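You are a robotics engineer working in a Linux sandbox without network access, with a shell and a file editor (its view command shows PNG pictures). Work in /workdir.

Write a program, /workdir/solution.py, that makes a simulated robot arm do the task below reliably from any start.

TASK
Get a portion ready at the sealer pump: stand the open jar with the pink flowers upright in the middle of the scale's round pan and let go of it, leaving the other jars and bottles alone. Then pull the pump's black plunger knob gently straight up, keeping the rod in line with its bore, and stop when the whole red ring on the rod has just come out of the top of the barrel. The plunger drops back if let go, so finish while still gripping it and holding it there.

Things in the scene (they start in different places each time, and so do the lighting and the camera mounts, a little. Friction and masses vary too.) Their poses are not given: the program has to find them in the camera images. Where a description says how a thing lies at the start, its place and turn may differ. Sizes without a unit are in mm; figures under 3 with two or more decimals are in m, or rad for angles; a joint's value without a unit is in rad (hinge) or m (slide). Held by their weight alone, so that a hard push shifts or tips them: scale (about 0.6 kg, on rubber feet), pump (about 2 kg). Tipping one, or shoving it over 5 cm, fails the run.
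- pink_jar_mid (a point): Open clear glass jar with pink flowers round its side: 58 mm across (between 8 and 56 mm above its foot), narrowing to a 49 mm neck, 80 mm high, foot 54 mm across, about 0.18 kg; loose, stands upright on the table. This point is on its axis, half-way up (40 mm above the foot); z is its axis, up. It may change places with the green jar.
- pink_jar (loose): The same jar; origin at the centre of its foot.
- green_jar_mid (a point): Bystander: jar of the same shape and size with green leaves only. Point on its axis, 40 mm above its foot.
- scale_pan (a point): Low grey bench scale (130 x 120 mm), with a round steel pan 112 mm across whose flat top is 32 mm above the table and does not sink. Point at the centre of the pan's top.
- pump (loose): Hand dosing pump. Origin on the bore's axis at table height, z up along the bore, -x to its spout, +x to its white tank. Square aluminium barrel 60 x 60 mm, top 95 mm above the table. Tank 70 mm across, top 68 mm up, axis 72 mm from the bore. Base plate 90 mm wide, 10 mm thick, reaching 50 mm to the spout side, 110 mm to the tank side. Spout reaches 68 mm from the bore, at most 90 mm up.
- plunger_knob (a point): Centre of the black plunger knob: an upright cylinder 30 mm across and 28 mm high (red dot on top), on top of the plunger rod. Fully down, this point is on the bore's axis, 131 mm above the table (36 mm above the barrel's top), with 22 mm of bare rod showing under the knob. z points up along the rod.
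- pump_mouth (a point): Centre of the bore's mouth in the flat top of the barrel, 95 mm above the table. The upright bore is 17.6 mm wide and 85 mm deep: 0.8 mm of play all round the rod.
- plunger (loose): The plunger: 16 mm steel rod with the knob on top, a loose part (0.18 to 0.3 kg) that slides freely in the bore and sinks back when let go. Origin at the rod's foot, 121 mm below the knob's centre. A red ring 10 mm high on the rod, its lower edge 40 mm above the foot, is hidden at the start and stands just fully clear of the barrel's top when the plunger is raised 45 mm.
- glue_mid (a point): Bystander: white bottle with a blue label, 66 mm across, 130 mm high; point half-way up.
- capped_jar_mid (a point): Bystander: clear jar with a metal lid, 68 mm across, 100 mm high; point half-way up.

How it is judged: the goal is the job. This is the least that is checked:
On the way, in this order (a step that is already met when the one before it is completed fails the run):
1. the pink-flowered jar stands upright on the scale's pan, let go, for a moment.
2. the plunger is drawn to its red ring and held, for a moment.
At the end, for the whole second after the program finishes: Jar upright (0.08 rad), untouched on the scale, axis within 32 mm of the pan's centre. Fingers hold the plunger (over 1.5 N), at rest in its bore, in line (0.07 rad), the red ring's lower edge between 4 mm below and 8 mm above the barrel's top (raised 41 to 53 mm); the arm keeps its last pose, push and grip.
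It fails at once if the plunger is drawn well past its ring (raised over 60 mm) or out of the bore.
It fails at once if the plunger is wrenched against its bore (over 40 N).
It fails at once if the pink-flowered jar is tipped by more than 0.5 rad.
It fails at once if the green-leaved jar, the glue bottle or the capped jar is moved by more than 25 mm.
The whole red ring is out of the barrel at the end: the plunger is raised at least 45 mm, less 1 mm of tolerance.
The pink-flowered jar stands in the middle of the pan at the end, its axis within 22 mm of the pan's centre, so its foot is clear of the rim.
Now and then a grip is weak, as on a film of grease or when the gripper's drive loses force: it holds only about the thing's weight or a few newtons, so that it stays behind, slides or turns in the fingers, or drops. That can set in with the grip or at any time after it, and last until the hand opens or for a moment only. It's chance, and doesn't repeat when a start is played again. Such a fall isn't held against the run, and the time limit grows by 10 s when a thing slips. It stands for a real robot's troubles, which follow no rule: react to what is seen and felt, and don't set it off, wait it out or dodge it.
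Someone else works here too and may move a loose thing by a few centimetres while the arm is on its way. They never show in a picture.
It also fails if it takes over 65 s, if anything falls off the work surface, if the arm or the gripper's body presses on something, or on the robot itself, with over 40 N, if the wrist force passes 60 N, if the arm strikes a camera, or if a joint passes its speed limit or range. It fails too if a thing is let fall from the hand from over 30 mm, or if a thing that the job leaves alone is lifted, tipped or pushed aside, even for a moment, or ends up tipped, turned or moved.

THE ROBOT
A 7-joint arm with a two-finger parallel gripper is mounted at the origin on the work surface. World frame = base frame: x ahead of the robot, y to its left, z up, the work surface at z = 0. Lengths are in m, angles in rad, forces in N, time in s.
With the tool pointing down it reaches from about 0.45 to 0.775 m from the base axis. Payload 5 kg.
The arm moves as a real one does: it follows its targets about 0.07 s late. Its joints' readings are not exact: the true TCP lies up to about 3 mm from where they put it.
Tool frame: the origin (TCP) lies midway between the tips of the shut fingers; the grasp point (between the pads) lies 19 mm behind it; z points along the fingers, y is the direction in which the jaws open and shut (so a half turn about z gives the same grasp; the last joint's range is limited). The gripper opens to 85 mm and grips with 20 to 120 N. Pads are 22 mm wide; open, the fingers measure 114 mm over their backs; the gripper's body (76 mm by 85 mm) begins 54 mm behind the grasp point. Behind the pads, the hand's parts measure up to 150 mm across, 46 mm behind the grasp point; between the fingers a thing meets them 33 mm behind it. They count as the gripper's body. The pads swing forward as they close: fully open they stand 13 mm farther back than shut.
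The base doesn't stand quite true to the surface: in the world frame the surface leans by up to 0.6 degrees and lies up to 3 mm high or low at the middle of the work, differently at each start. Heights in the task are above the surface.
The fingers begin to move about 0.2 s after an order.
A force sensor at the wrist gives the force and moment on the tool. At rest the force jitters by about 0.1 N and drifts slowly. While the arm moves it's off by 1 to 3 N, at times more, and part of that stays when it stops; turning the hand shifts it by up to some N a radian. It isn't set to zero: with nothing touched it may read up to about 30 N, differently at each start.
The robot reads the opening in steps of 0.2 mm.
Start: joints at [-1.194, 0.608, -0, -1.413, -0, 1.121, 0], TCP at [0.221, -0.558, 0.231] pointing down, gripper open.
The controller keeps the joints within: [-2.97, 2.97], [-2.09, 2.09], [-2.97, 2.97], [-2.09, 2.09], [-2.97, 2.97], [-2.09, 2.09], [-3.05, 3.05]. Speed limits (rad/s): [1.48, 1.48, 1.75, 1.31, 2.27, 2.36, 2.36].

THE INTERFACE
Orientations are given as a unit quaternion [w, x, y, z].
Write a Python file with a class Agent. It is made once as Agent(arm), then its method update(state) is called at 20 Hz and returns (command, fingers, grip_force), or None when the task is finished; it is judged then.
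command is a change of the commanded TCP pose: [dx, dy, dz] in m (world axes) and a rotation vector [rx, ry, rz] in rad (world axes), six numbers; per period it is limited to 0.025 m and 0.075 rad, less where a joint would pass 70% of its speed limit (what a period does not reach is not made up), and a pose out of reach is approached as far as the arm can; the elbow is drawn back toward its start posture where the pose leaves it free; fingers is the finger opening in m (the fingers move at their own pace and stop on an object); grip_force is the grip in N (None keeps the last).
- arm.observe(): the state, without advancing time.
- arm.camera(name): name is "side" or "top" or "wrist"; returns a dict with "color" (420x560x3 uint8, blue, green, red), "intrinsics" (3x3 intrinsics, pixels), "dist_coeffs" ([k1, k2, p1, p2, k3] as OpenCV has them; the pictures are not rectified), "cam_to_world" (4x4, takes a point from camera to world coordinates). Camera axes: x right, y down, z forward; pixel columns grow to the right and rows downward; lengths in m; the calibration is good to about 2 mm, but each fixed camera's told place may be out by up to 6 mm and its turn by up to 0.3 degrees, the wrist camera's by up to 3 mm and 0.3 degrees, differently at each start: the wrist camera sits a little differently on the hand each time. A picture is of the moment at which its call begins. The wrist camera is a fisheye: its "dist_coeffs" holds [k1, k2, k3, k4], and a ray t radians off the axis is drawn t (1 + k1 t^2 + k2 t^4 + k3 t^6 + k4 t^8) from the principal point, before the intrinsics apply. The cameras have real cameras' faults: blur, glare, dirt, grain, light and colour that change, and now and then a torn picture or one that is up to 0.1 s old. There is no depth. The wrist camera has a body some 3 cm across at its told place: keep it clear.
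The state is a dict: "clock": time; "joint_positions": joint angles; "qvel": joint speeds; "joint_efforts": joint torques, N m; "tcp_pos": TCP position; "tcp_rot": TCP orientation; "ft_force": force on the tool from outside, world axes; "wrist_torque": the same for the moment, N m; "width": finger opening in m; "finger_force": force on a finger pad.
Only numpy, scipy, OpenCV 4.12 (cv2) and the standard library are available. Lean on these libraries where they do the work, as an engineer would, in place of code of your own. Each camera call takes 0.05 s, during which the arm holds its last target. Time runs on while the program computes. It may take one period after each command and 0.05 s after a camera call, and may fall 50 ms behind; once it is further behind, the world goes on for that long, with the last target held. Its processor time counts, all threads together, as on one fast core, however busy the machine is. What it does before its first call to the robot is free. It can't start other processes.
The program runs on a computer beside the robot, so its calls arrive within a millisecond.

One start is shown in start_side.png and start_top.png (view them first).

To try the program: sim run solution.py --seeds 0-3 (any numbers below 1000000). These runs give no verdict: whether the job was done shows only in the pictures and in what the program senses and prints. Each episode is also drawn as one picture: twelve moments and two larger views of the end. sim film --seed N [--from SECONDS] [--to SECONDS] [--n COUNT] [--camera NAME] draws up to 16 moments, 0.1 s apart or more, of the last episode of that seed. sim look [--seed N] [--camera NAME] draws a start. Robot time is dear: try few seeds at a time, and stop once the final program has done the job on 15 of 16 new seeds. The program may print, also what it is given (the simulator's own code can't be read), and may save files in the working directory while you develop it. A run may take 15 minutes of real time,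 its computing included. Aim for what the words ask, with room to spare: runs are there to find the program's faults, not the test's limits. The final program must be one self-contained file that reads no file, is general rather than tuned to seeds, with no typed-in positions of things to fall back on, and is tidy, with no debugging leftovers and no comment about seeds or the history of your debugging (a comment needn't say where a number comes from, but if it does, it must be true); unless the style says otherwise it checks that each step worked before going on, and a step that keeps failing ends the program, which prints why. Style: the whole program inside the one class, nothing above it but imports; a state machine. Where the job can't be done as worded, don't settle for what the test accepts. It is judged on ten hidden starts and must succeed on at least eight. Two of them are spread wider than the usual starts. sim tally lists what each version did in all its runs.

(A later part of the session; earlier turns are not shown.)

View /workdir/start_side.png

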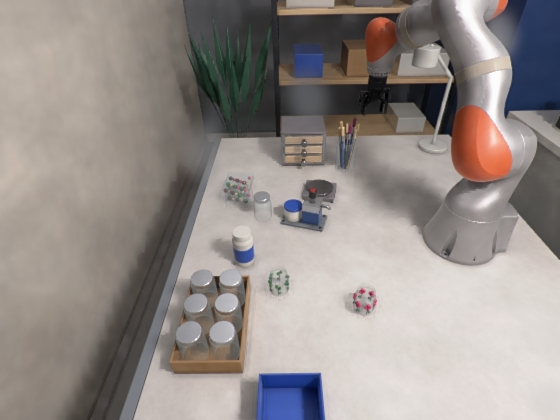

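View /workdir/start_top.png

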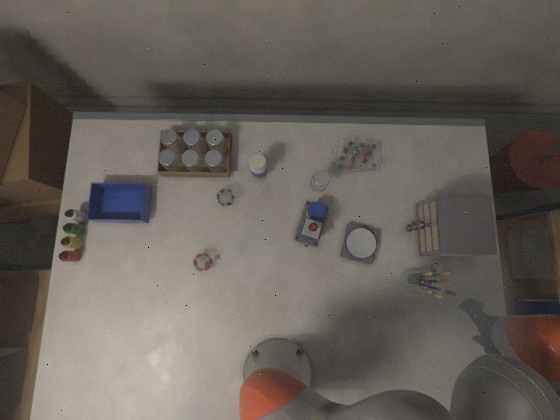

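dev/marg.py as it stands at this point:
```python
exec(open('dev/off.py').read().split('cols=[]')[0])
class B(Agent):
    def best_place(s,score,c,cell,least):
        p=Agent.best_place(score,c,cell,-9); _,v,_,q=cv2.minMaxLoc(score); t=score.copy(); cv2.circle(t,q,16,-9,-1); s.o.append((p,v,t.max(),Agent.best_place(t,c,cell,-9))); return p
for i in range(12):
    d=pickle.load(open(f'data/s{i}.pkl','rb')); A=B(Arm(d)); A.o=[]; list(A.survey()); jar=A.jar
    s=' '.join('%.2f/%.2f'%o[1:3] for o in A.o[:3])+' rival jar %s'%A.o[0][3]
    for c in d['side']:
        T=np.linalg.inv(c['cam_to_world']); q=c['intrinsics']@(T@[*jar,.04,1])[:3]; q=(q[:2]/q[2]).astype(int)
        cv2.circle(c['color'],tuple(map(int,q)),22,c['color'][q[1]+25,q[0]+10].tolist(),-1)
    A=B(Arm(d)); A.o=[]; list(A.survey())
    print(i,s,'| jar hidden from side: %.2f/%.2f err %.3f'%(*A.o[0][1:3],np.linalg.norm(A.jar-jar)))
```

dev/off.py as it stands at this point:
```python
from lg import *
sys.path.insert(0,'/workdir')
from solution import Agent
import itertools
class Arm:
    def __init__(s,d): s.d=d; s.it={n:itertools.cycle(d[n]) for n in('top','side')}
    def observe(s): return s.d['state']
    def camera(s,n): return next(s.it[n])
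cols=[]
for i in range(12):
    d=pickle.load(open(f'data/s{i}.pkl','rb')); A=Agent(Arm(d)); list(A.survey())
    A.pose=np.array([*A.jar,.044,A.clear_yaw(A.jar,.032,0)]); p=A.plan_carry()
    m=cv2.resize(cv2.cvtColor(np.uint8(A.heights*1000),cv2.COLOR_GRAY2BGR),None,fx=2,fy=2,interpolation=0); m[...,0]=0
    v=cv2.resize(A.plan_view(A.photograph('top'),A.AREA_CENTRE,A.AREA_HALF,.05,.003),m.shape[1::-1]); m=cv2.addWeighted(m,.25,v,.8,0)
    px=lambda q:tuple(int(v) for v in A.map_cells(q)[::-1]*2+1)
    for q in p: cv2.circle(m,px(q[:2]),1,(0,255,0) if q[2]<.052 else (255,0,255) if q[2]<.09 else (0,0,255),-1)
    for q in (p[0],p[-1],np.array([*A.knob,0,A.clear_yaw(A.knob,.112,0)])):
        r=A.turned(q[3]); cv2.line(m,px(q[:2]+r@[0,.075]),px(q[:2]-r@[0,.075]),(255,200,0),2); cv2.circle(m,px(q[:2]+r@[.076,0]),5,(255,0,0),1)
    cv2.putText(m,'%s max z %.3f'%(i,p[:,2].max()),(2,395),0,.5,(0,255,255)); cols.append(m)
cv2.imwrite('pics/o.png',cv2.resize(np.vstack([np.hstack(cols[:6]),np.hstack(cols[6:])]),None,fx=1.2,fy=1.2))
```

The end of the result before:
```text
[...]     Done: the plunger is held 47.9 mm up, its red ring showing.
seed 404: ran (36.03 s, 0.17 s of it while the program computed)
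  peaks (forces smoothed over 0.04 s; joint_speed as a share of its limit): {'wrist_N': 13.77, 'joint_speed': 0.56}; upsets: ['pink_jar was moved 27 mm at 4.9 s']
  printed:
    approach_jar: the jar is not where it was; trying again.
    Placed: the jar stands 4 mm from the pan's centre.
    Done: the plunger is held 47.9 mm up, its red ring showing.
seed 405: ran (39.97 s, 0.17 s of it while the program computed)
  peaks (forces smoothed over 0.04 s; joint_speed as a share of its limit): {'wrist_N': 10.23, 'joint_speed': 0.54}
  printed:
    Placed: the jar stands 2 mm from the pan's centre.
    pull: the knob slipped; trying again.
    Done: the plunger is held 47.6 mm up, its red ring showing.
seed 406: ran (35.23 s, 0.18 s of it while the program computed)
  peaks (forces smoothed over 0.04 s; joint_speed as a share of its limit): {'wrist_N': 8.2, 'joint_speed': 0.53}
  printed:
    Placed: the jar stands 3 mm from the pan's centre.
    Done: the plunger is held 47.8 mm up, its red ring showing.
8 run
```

```bash
cd /workdir; for s in 307 400; do p=$(sim film --seed $s --from $([ $s = 307 ] && echo 41 || echo 33.5) --n 1 --camera side | awk '{print $2}'); cp $p pics/side$s.png; done; python3 -c "
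import cv2,numpy as np
a=[cv2.imread(f'pics/side{s}.png') for s in (307,400)]; print(a[0].shape)
cv2.imwrite('pics/o.png',np.vstack(a))"
```

View /workdir/pics/o.png

```text
(450, 1200, 3)
```

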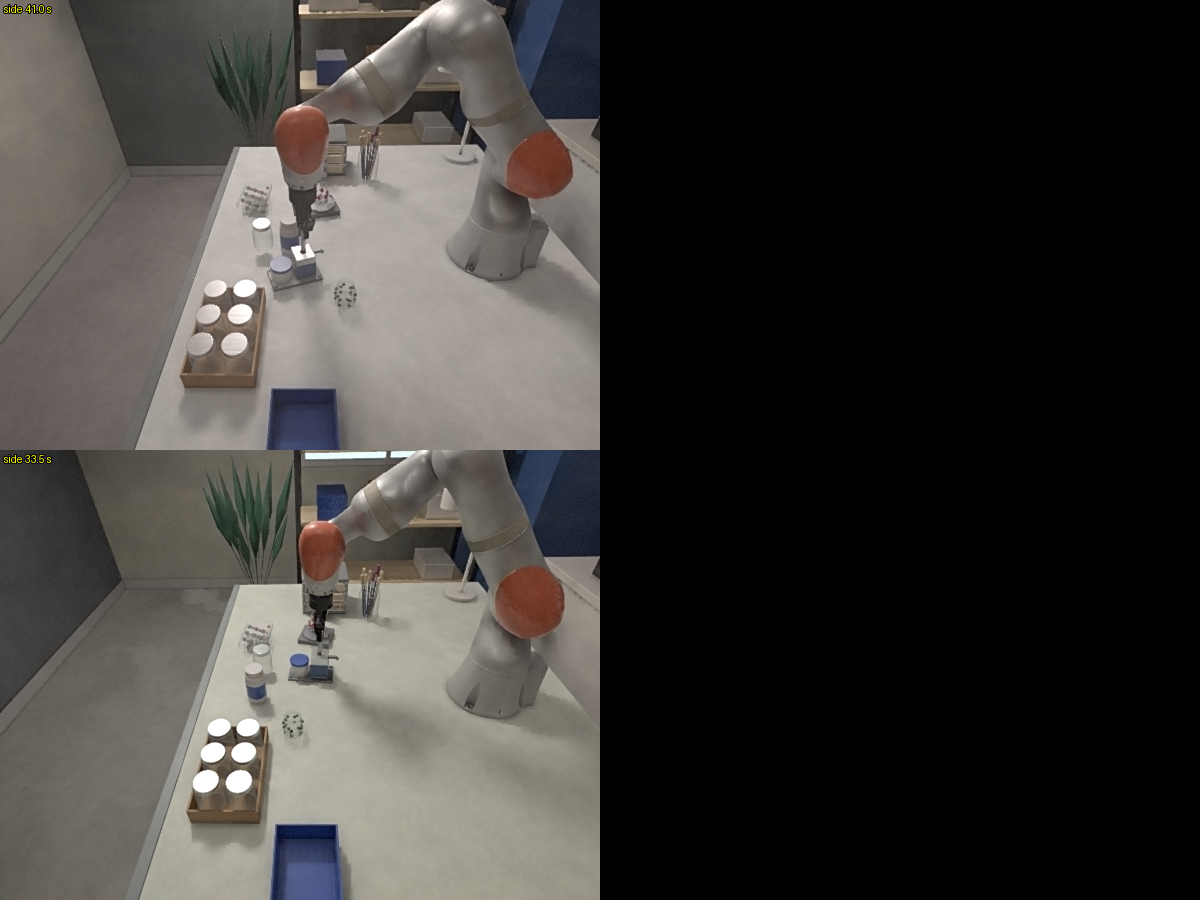

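```bash
cd /workdir; cat > dev/fp.py <<'EOF'
exec(open('dev/off.py').read().split('cols=[]')[0])
o=[]
for i in range(12):
    A=Agent(Arm(pickle.load(open(f'data/s{i}.pkl','rb')))); list(A.survey()); A.pose=np.array([*A.knob,.16,0]); o.append(bool(A.ring_shows('side',.02)))
print(o)
EOF
python3 dev/fp.py; sim run solution.py --seeds 407-411 | tee -a dev/final.txt | grep -v drawn;  sim run solution.py --seeds 412-415 | tee -a dev/final.txt | grep -v drawn
python3 - <<'EOF'
import cv2,numpy as np,re
f=re.findall(r'seed (4\d\d) drawn, picture: (\S+)',open('dev/final.txt').read()); t=[]
for s,p in f:
    a=cv2.imread(p); w=cv2.resize(a[875:985,255:365],(200,200),interpolation=cv2.INTER_CUBIC); top=a[820:1020,770:1050]
    b=np.hstack([cv2.resize(a[y+70:y+190,x+90:x+210],(240,240),interpolation=cv2.INTER_CUBIC) for y,x in((0,0),(450,900))])
    t.append(cv2.putText(np.vstack([np.hstack([w,top]),b]),s,(3,15),0,.6,(0,255,255),2))
cv2.imwrite('pics/o.png',np.vstack([np.hstack(t[k:k+4]) for k in range(0,16,4)]))
EOF
```

View /workdir/pics/o.png

```text
[False, False, False, False, False, False, False, False, False, False, False, False]
seed 407: ran (35.58 s, 0.17 s of it while the program computed)
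  peaks (forces smoothed over 0.04 s; joint_speed as a share of its limit): {'wrist_N': 13.33, 'joint_speed': 0.54}
  printed:
    Placed: the jar stands 1 mm from the pan's centre.
    Done: the plunger is held 47.8 mm up, its red ring showing.
seed 408: ran (39.08 s, 0.17 s of it while the program computed)
  peaks (forces smoothed over 0.04 s; joint_speed as a share of its limit): {'wrist_N': 8.63, 'joint_speed': 0.56}; upsets: ['pink_jar was moved 26 mm at 4.7 s']
  printed:
    approach_jar: the jar is not where it was; trying again.
    Placed: the jar stands 1 mm from the pan's centre.
    Done: the plunger is held 48.0 mm up, its red ring showing.
seed 409: ran (32.97 s, 0.17 s of it while the program computed)
  peaks (forces smoothed over 0.04 s; joint_speed as a share of its limit): {'wrist_N': 14.61, 'joint_speed': 0.56}
  printed:
    Placed: the jar stands 2 mm from the pan's centre.
    Done: the plunger is held 47.8 mm up, its red ring showing.
seed 410: ran (35.73 s, 0.17 s of it while the program computed)
  peaks (forces smoothed over 0.04 s; joint_speed as a share of its limit): {'wrist_N': 10.81, 'joint_speed': 0.56}
  printed:
    Placed: the jar stands 4 mm from the pan's centre.
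    Done: the plunger is held 47.8 mm up, its red ring showing.
seed 411: ran (35.17 s, 0.17 s of it while the program computed)
  peaks (forces smoothed over 0.04 s; joint_speed as a share of its limit): {'wrist_N': 16.61, 'joint_speed': 0.55}; upsets: ['pink_jar was moved 29 mm at 5.7 s']
  printed:
    approach_jar: the jar is not where it was; trying again.
    Placed: the jar stands 2 mm from the pan's centre.
    Done: the plunger is held 47.9 mm up, its red ring showing.
5 run
seed 412: ran (34.74 s, 0.14 s of it while the program computed)
  peaks (forces smoothed over 0.04 s; joint_speed as a share of its limit): {'wrist_N': 16.55, 'joint_speed': 0.54}
  printed:
    Placed: the jar stands 4 mm from the pan's centre.
    Done: the plunger is held 48.0 mm up, its red ring showing.
seed 413: ran (34.5 s, 0.2 s of it while the program computed)
  peaks (forces smoothed over 0.04 s; joint_speed as a share of its limit): {'wrist_N': 14.6, 'joint_speed': 0.53}; upsets: ['pink_jar was moved 29 mm at 4.9 s']
  printed:
    approach_jar: the jar is not where it was; trying again.
    Placed: the jar stands 1 mm from the pan's centre.
    Done: the plunger is held 47.8 mm up, its red ring showing.
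seed 414: ran (40.36 s, 0.21 s of it while the program computed)
  peaks (forces smoothed over 0.04 s; joint_speed as a share of its limit): {'wrist_N': 14.86, 'joint_speed': 0.53}
  printed:
    Placed: the jar stands 1 mm from the pan's centre.
    pull: the knob slipped; trying again.
    Done: the plunger is held 48.0 mm up, its red ring showing.
seed 415: ran (35.68 s, 0.18 s of it while the program computed)
  peaks (forces smoothed over 0.04 s; joint_speed as a share of its limit): {'wrist_N': 12.94, 'joint_speed': 0.53}
  printed:
    Placed: the jar stands 0 mm from the pan's centre.
    Done: the plunger is held 48.2 mm up, its red ring showing.
4 run
```

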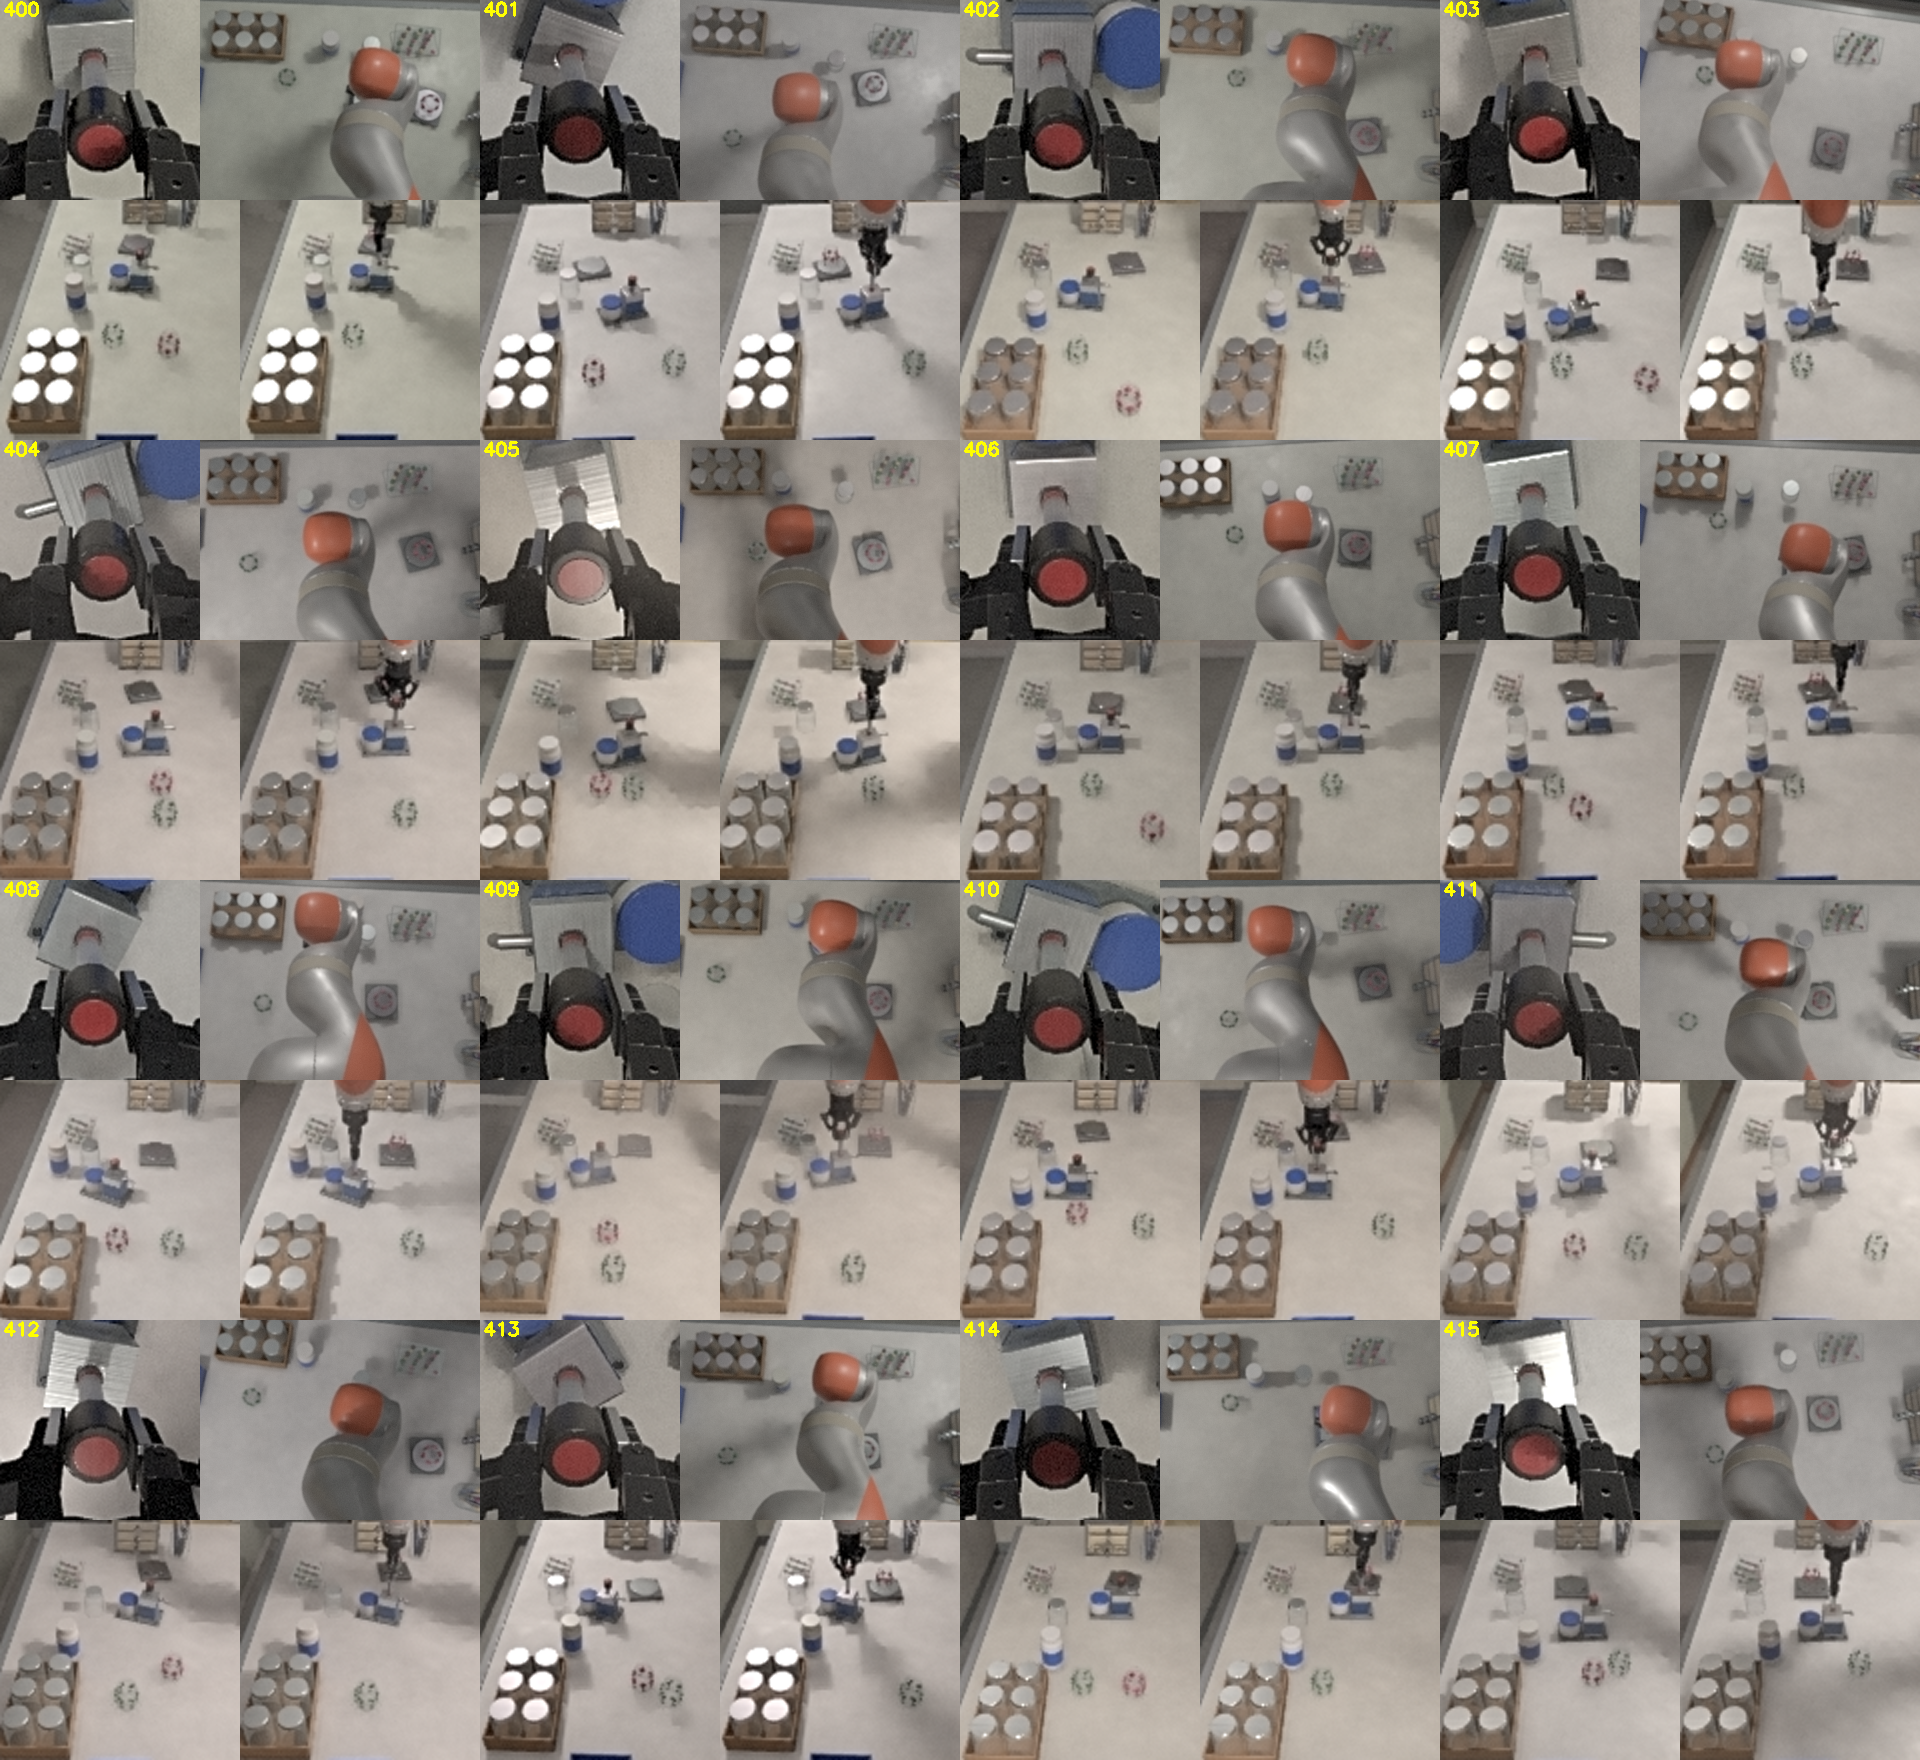

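```bash
cd /workdir; sim tally | tail -25; md5sum solution.py; grep -n -i "seed\|open(\|pickle\|debug" solution.py; wc -l solution.py; rm -rf __pycache__; grep -c "was moved" dev/final.txt
```

```text
versions 1-1: 12 runs
version 2, dev/probe1.py: 4 runs, on seeds 0,4,8,11; peak wrist force 2 N, highest fall 0 mm, largest shift of a thing to be left alone 0 mm
version 3, dev/logged.py: 2 runs, on seeds 0,4; peak wrist force 14 N, highest fall 0 mm, largest shift of a thing to be left alone 0 mm
version 4, dev/logged.py: 4 runs, on seeds 7-9,11; peak wrist force 22 N, highest fall 0 mm, largest shift of a thing to be left alone 0 mm
version 5, dev/logged.py: 2 runs, on seeds 2-3; peak wrist force 12 N, highest fall 10 mm, largest shift of a thing to be left alone 0 mm
version 6, dev/logged.py: 2 runs, on seeds 1,5; peak wrist force 22 N, highest fall 28 mm, largest shift of a thing to be left alone 0 mm
version 7, dev/logged.py: 3 runs, on seeds 5-6,10; peak wrist force 32 N, highest fall 10 mm, largest shift of a thing to be left alone 0 mm
version 8, solution.py: 4 runs, on seeds 100-103; peak wrist force 22 N, highest fall 0 mm, largest shift of a thing to be left alone 0 mm
version 9, solution.py: 9 runs, on seeds 103,200-207; peak wrist force 17 N, highest fall 0 mm, largest shift of a thing to be left alone 0 mm
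version 10, dev/logged.py: 1 runs, on seeds 200; peak wrist force 21 N, highest fall 0 mm, largest shift of a thing to be left alone 0 mm
version 11, solution.py: 8 runs, on seeds 300-307; peak wrist force 20 N, highest fall 0 mm, largest shift of a thing to be left alone 0 mm
version 12, dev/logged.py: 1 runs, on seeds 307; peak wrist force 9 N, highest fall 0 mm, largest shift of a thing to be left alone 0 mm
version 13, solution.py as it stands: 17 runs, on seeds 307,400-415; peak wrist force 18 N, highest fall 0 mm, largest shift of a thing to be left alone 26 mm
af486c20e2ba55dbb36ad99f0be4f725  solution.py
726 solution.py
7
```

```bash
cd /workdir; python3 - <<'EOF'
import cv2,numpy as np,re
f=re.findall(r'seed (\d+) drawn, picture: (\S+)',open('dev/final.txt').read()); t=[]
for s,p in f:
    a=cv2.imread(p,0).astype(np.float32)
    u,v=[cv2.resize(a[y+60:y+200,x+85:x+215],None,fx=2.5,fy=2.5,interpolation=cv2.INTER_CUBIC) for y,x in((0,0),(450,900))]
    t.append(cv2.putText(np.uint8(np.clip(np.dstack([u,u,v]),0,255)),s,(3,15),0,.6,(0,255,255),2))
t.append(t[0]*0)
cv2.imwrite('pics/o.png',np.vstack([np.hstack(t[k:k+6]) for k in range(0,18,6)]))
EOF
```

View /workdir/pics/o.png

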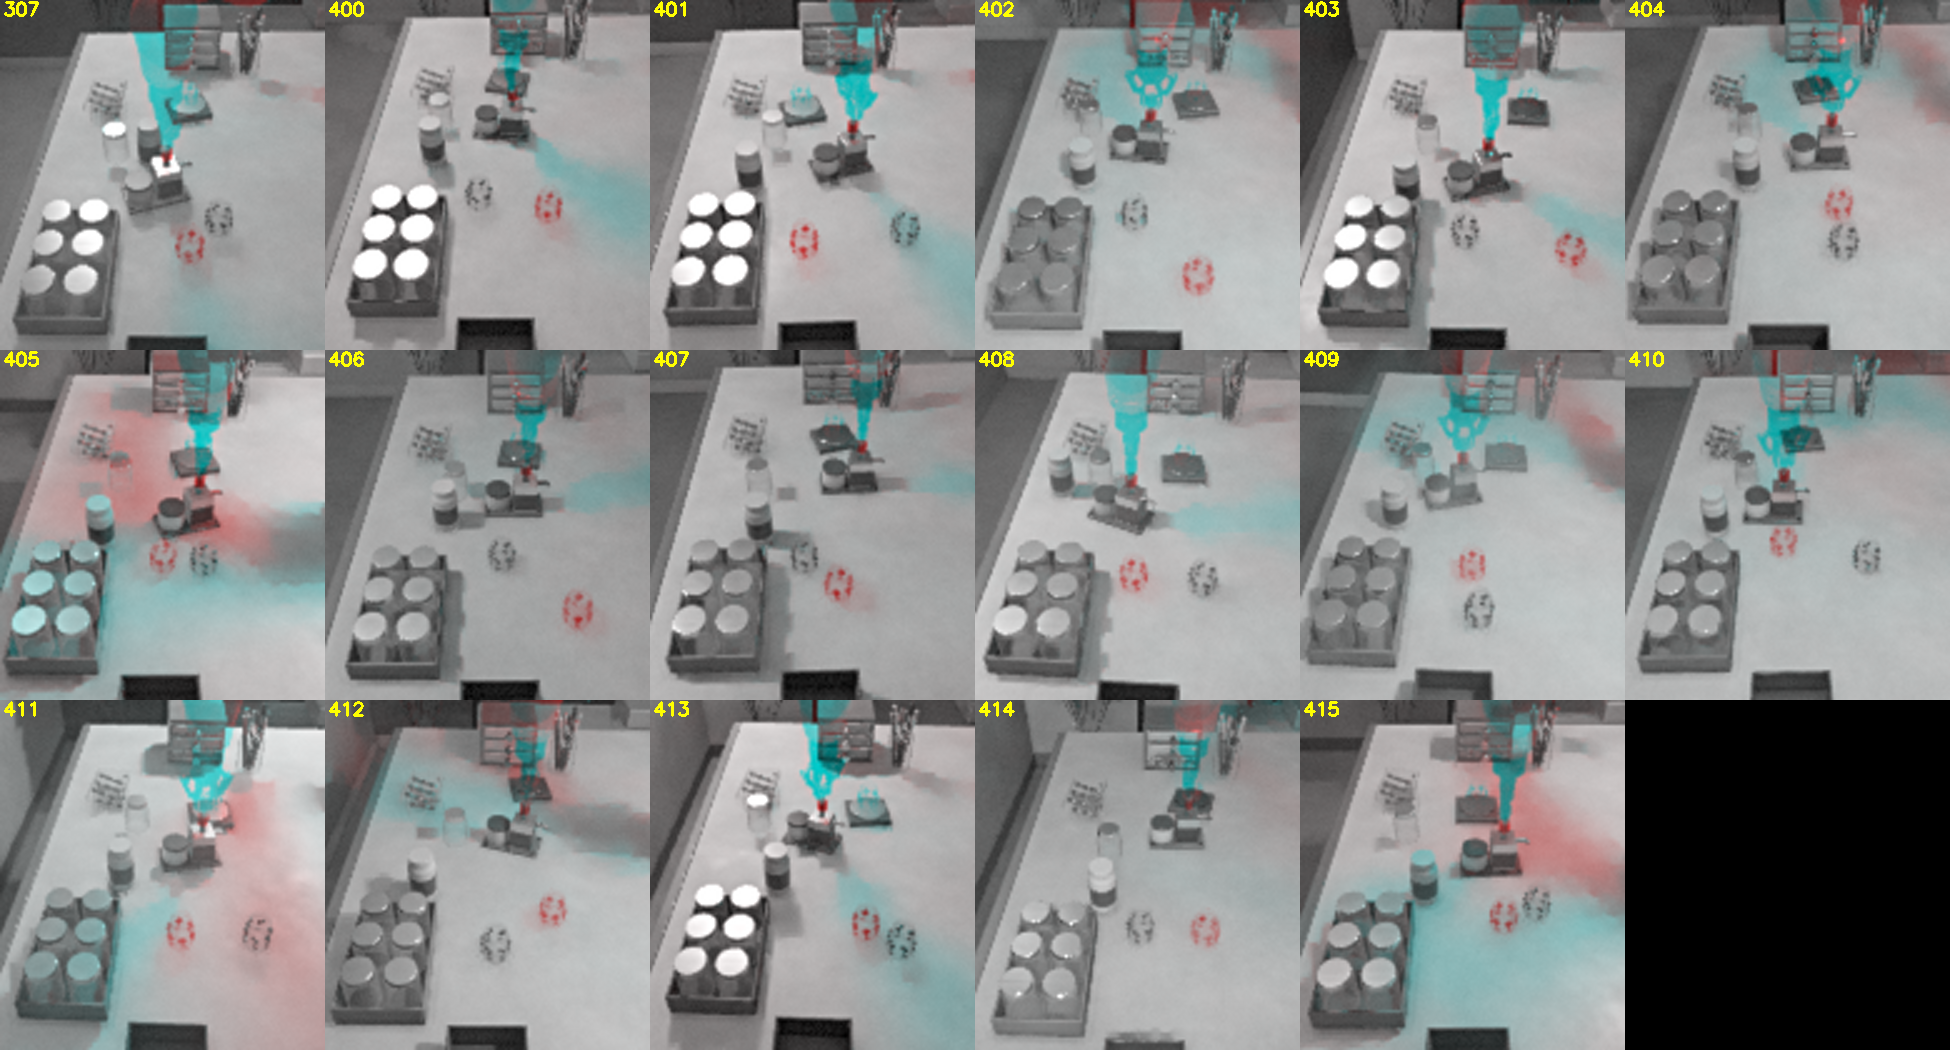

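```bash
cd /workdir; for s in 307 $(seq 400 415); do p=$(sim film --seed $s --n 2 --camera top | awk '{print $2}'); cp $p pics/t$s.png; done; python3 - <<'EOF'
import cv2,numpy as np
t=[]
for s in [307,*range(400,416)]:
    a=cv2.imread(f'pics/t{s}.png',0); u,v=a[100:400,40:560],a[100:400,640:1160]
    t.append(cv2.putText(np.dstack([u,u,v]),str(s),(3,15),0,.6,(0,255,255),2))
t+=[t[0]*0]*3
cv2.imwrite('pics/o.png',np.vstack([np.hstack(t[k:k+4]) for k in range(0,20,4)]))
EOF
```

View /workdir/pics/o.png

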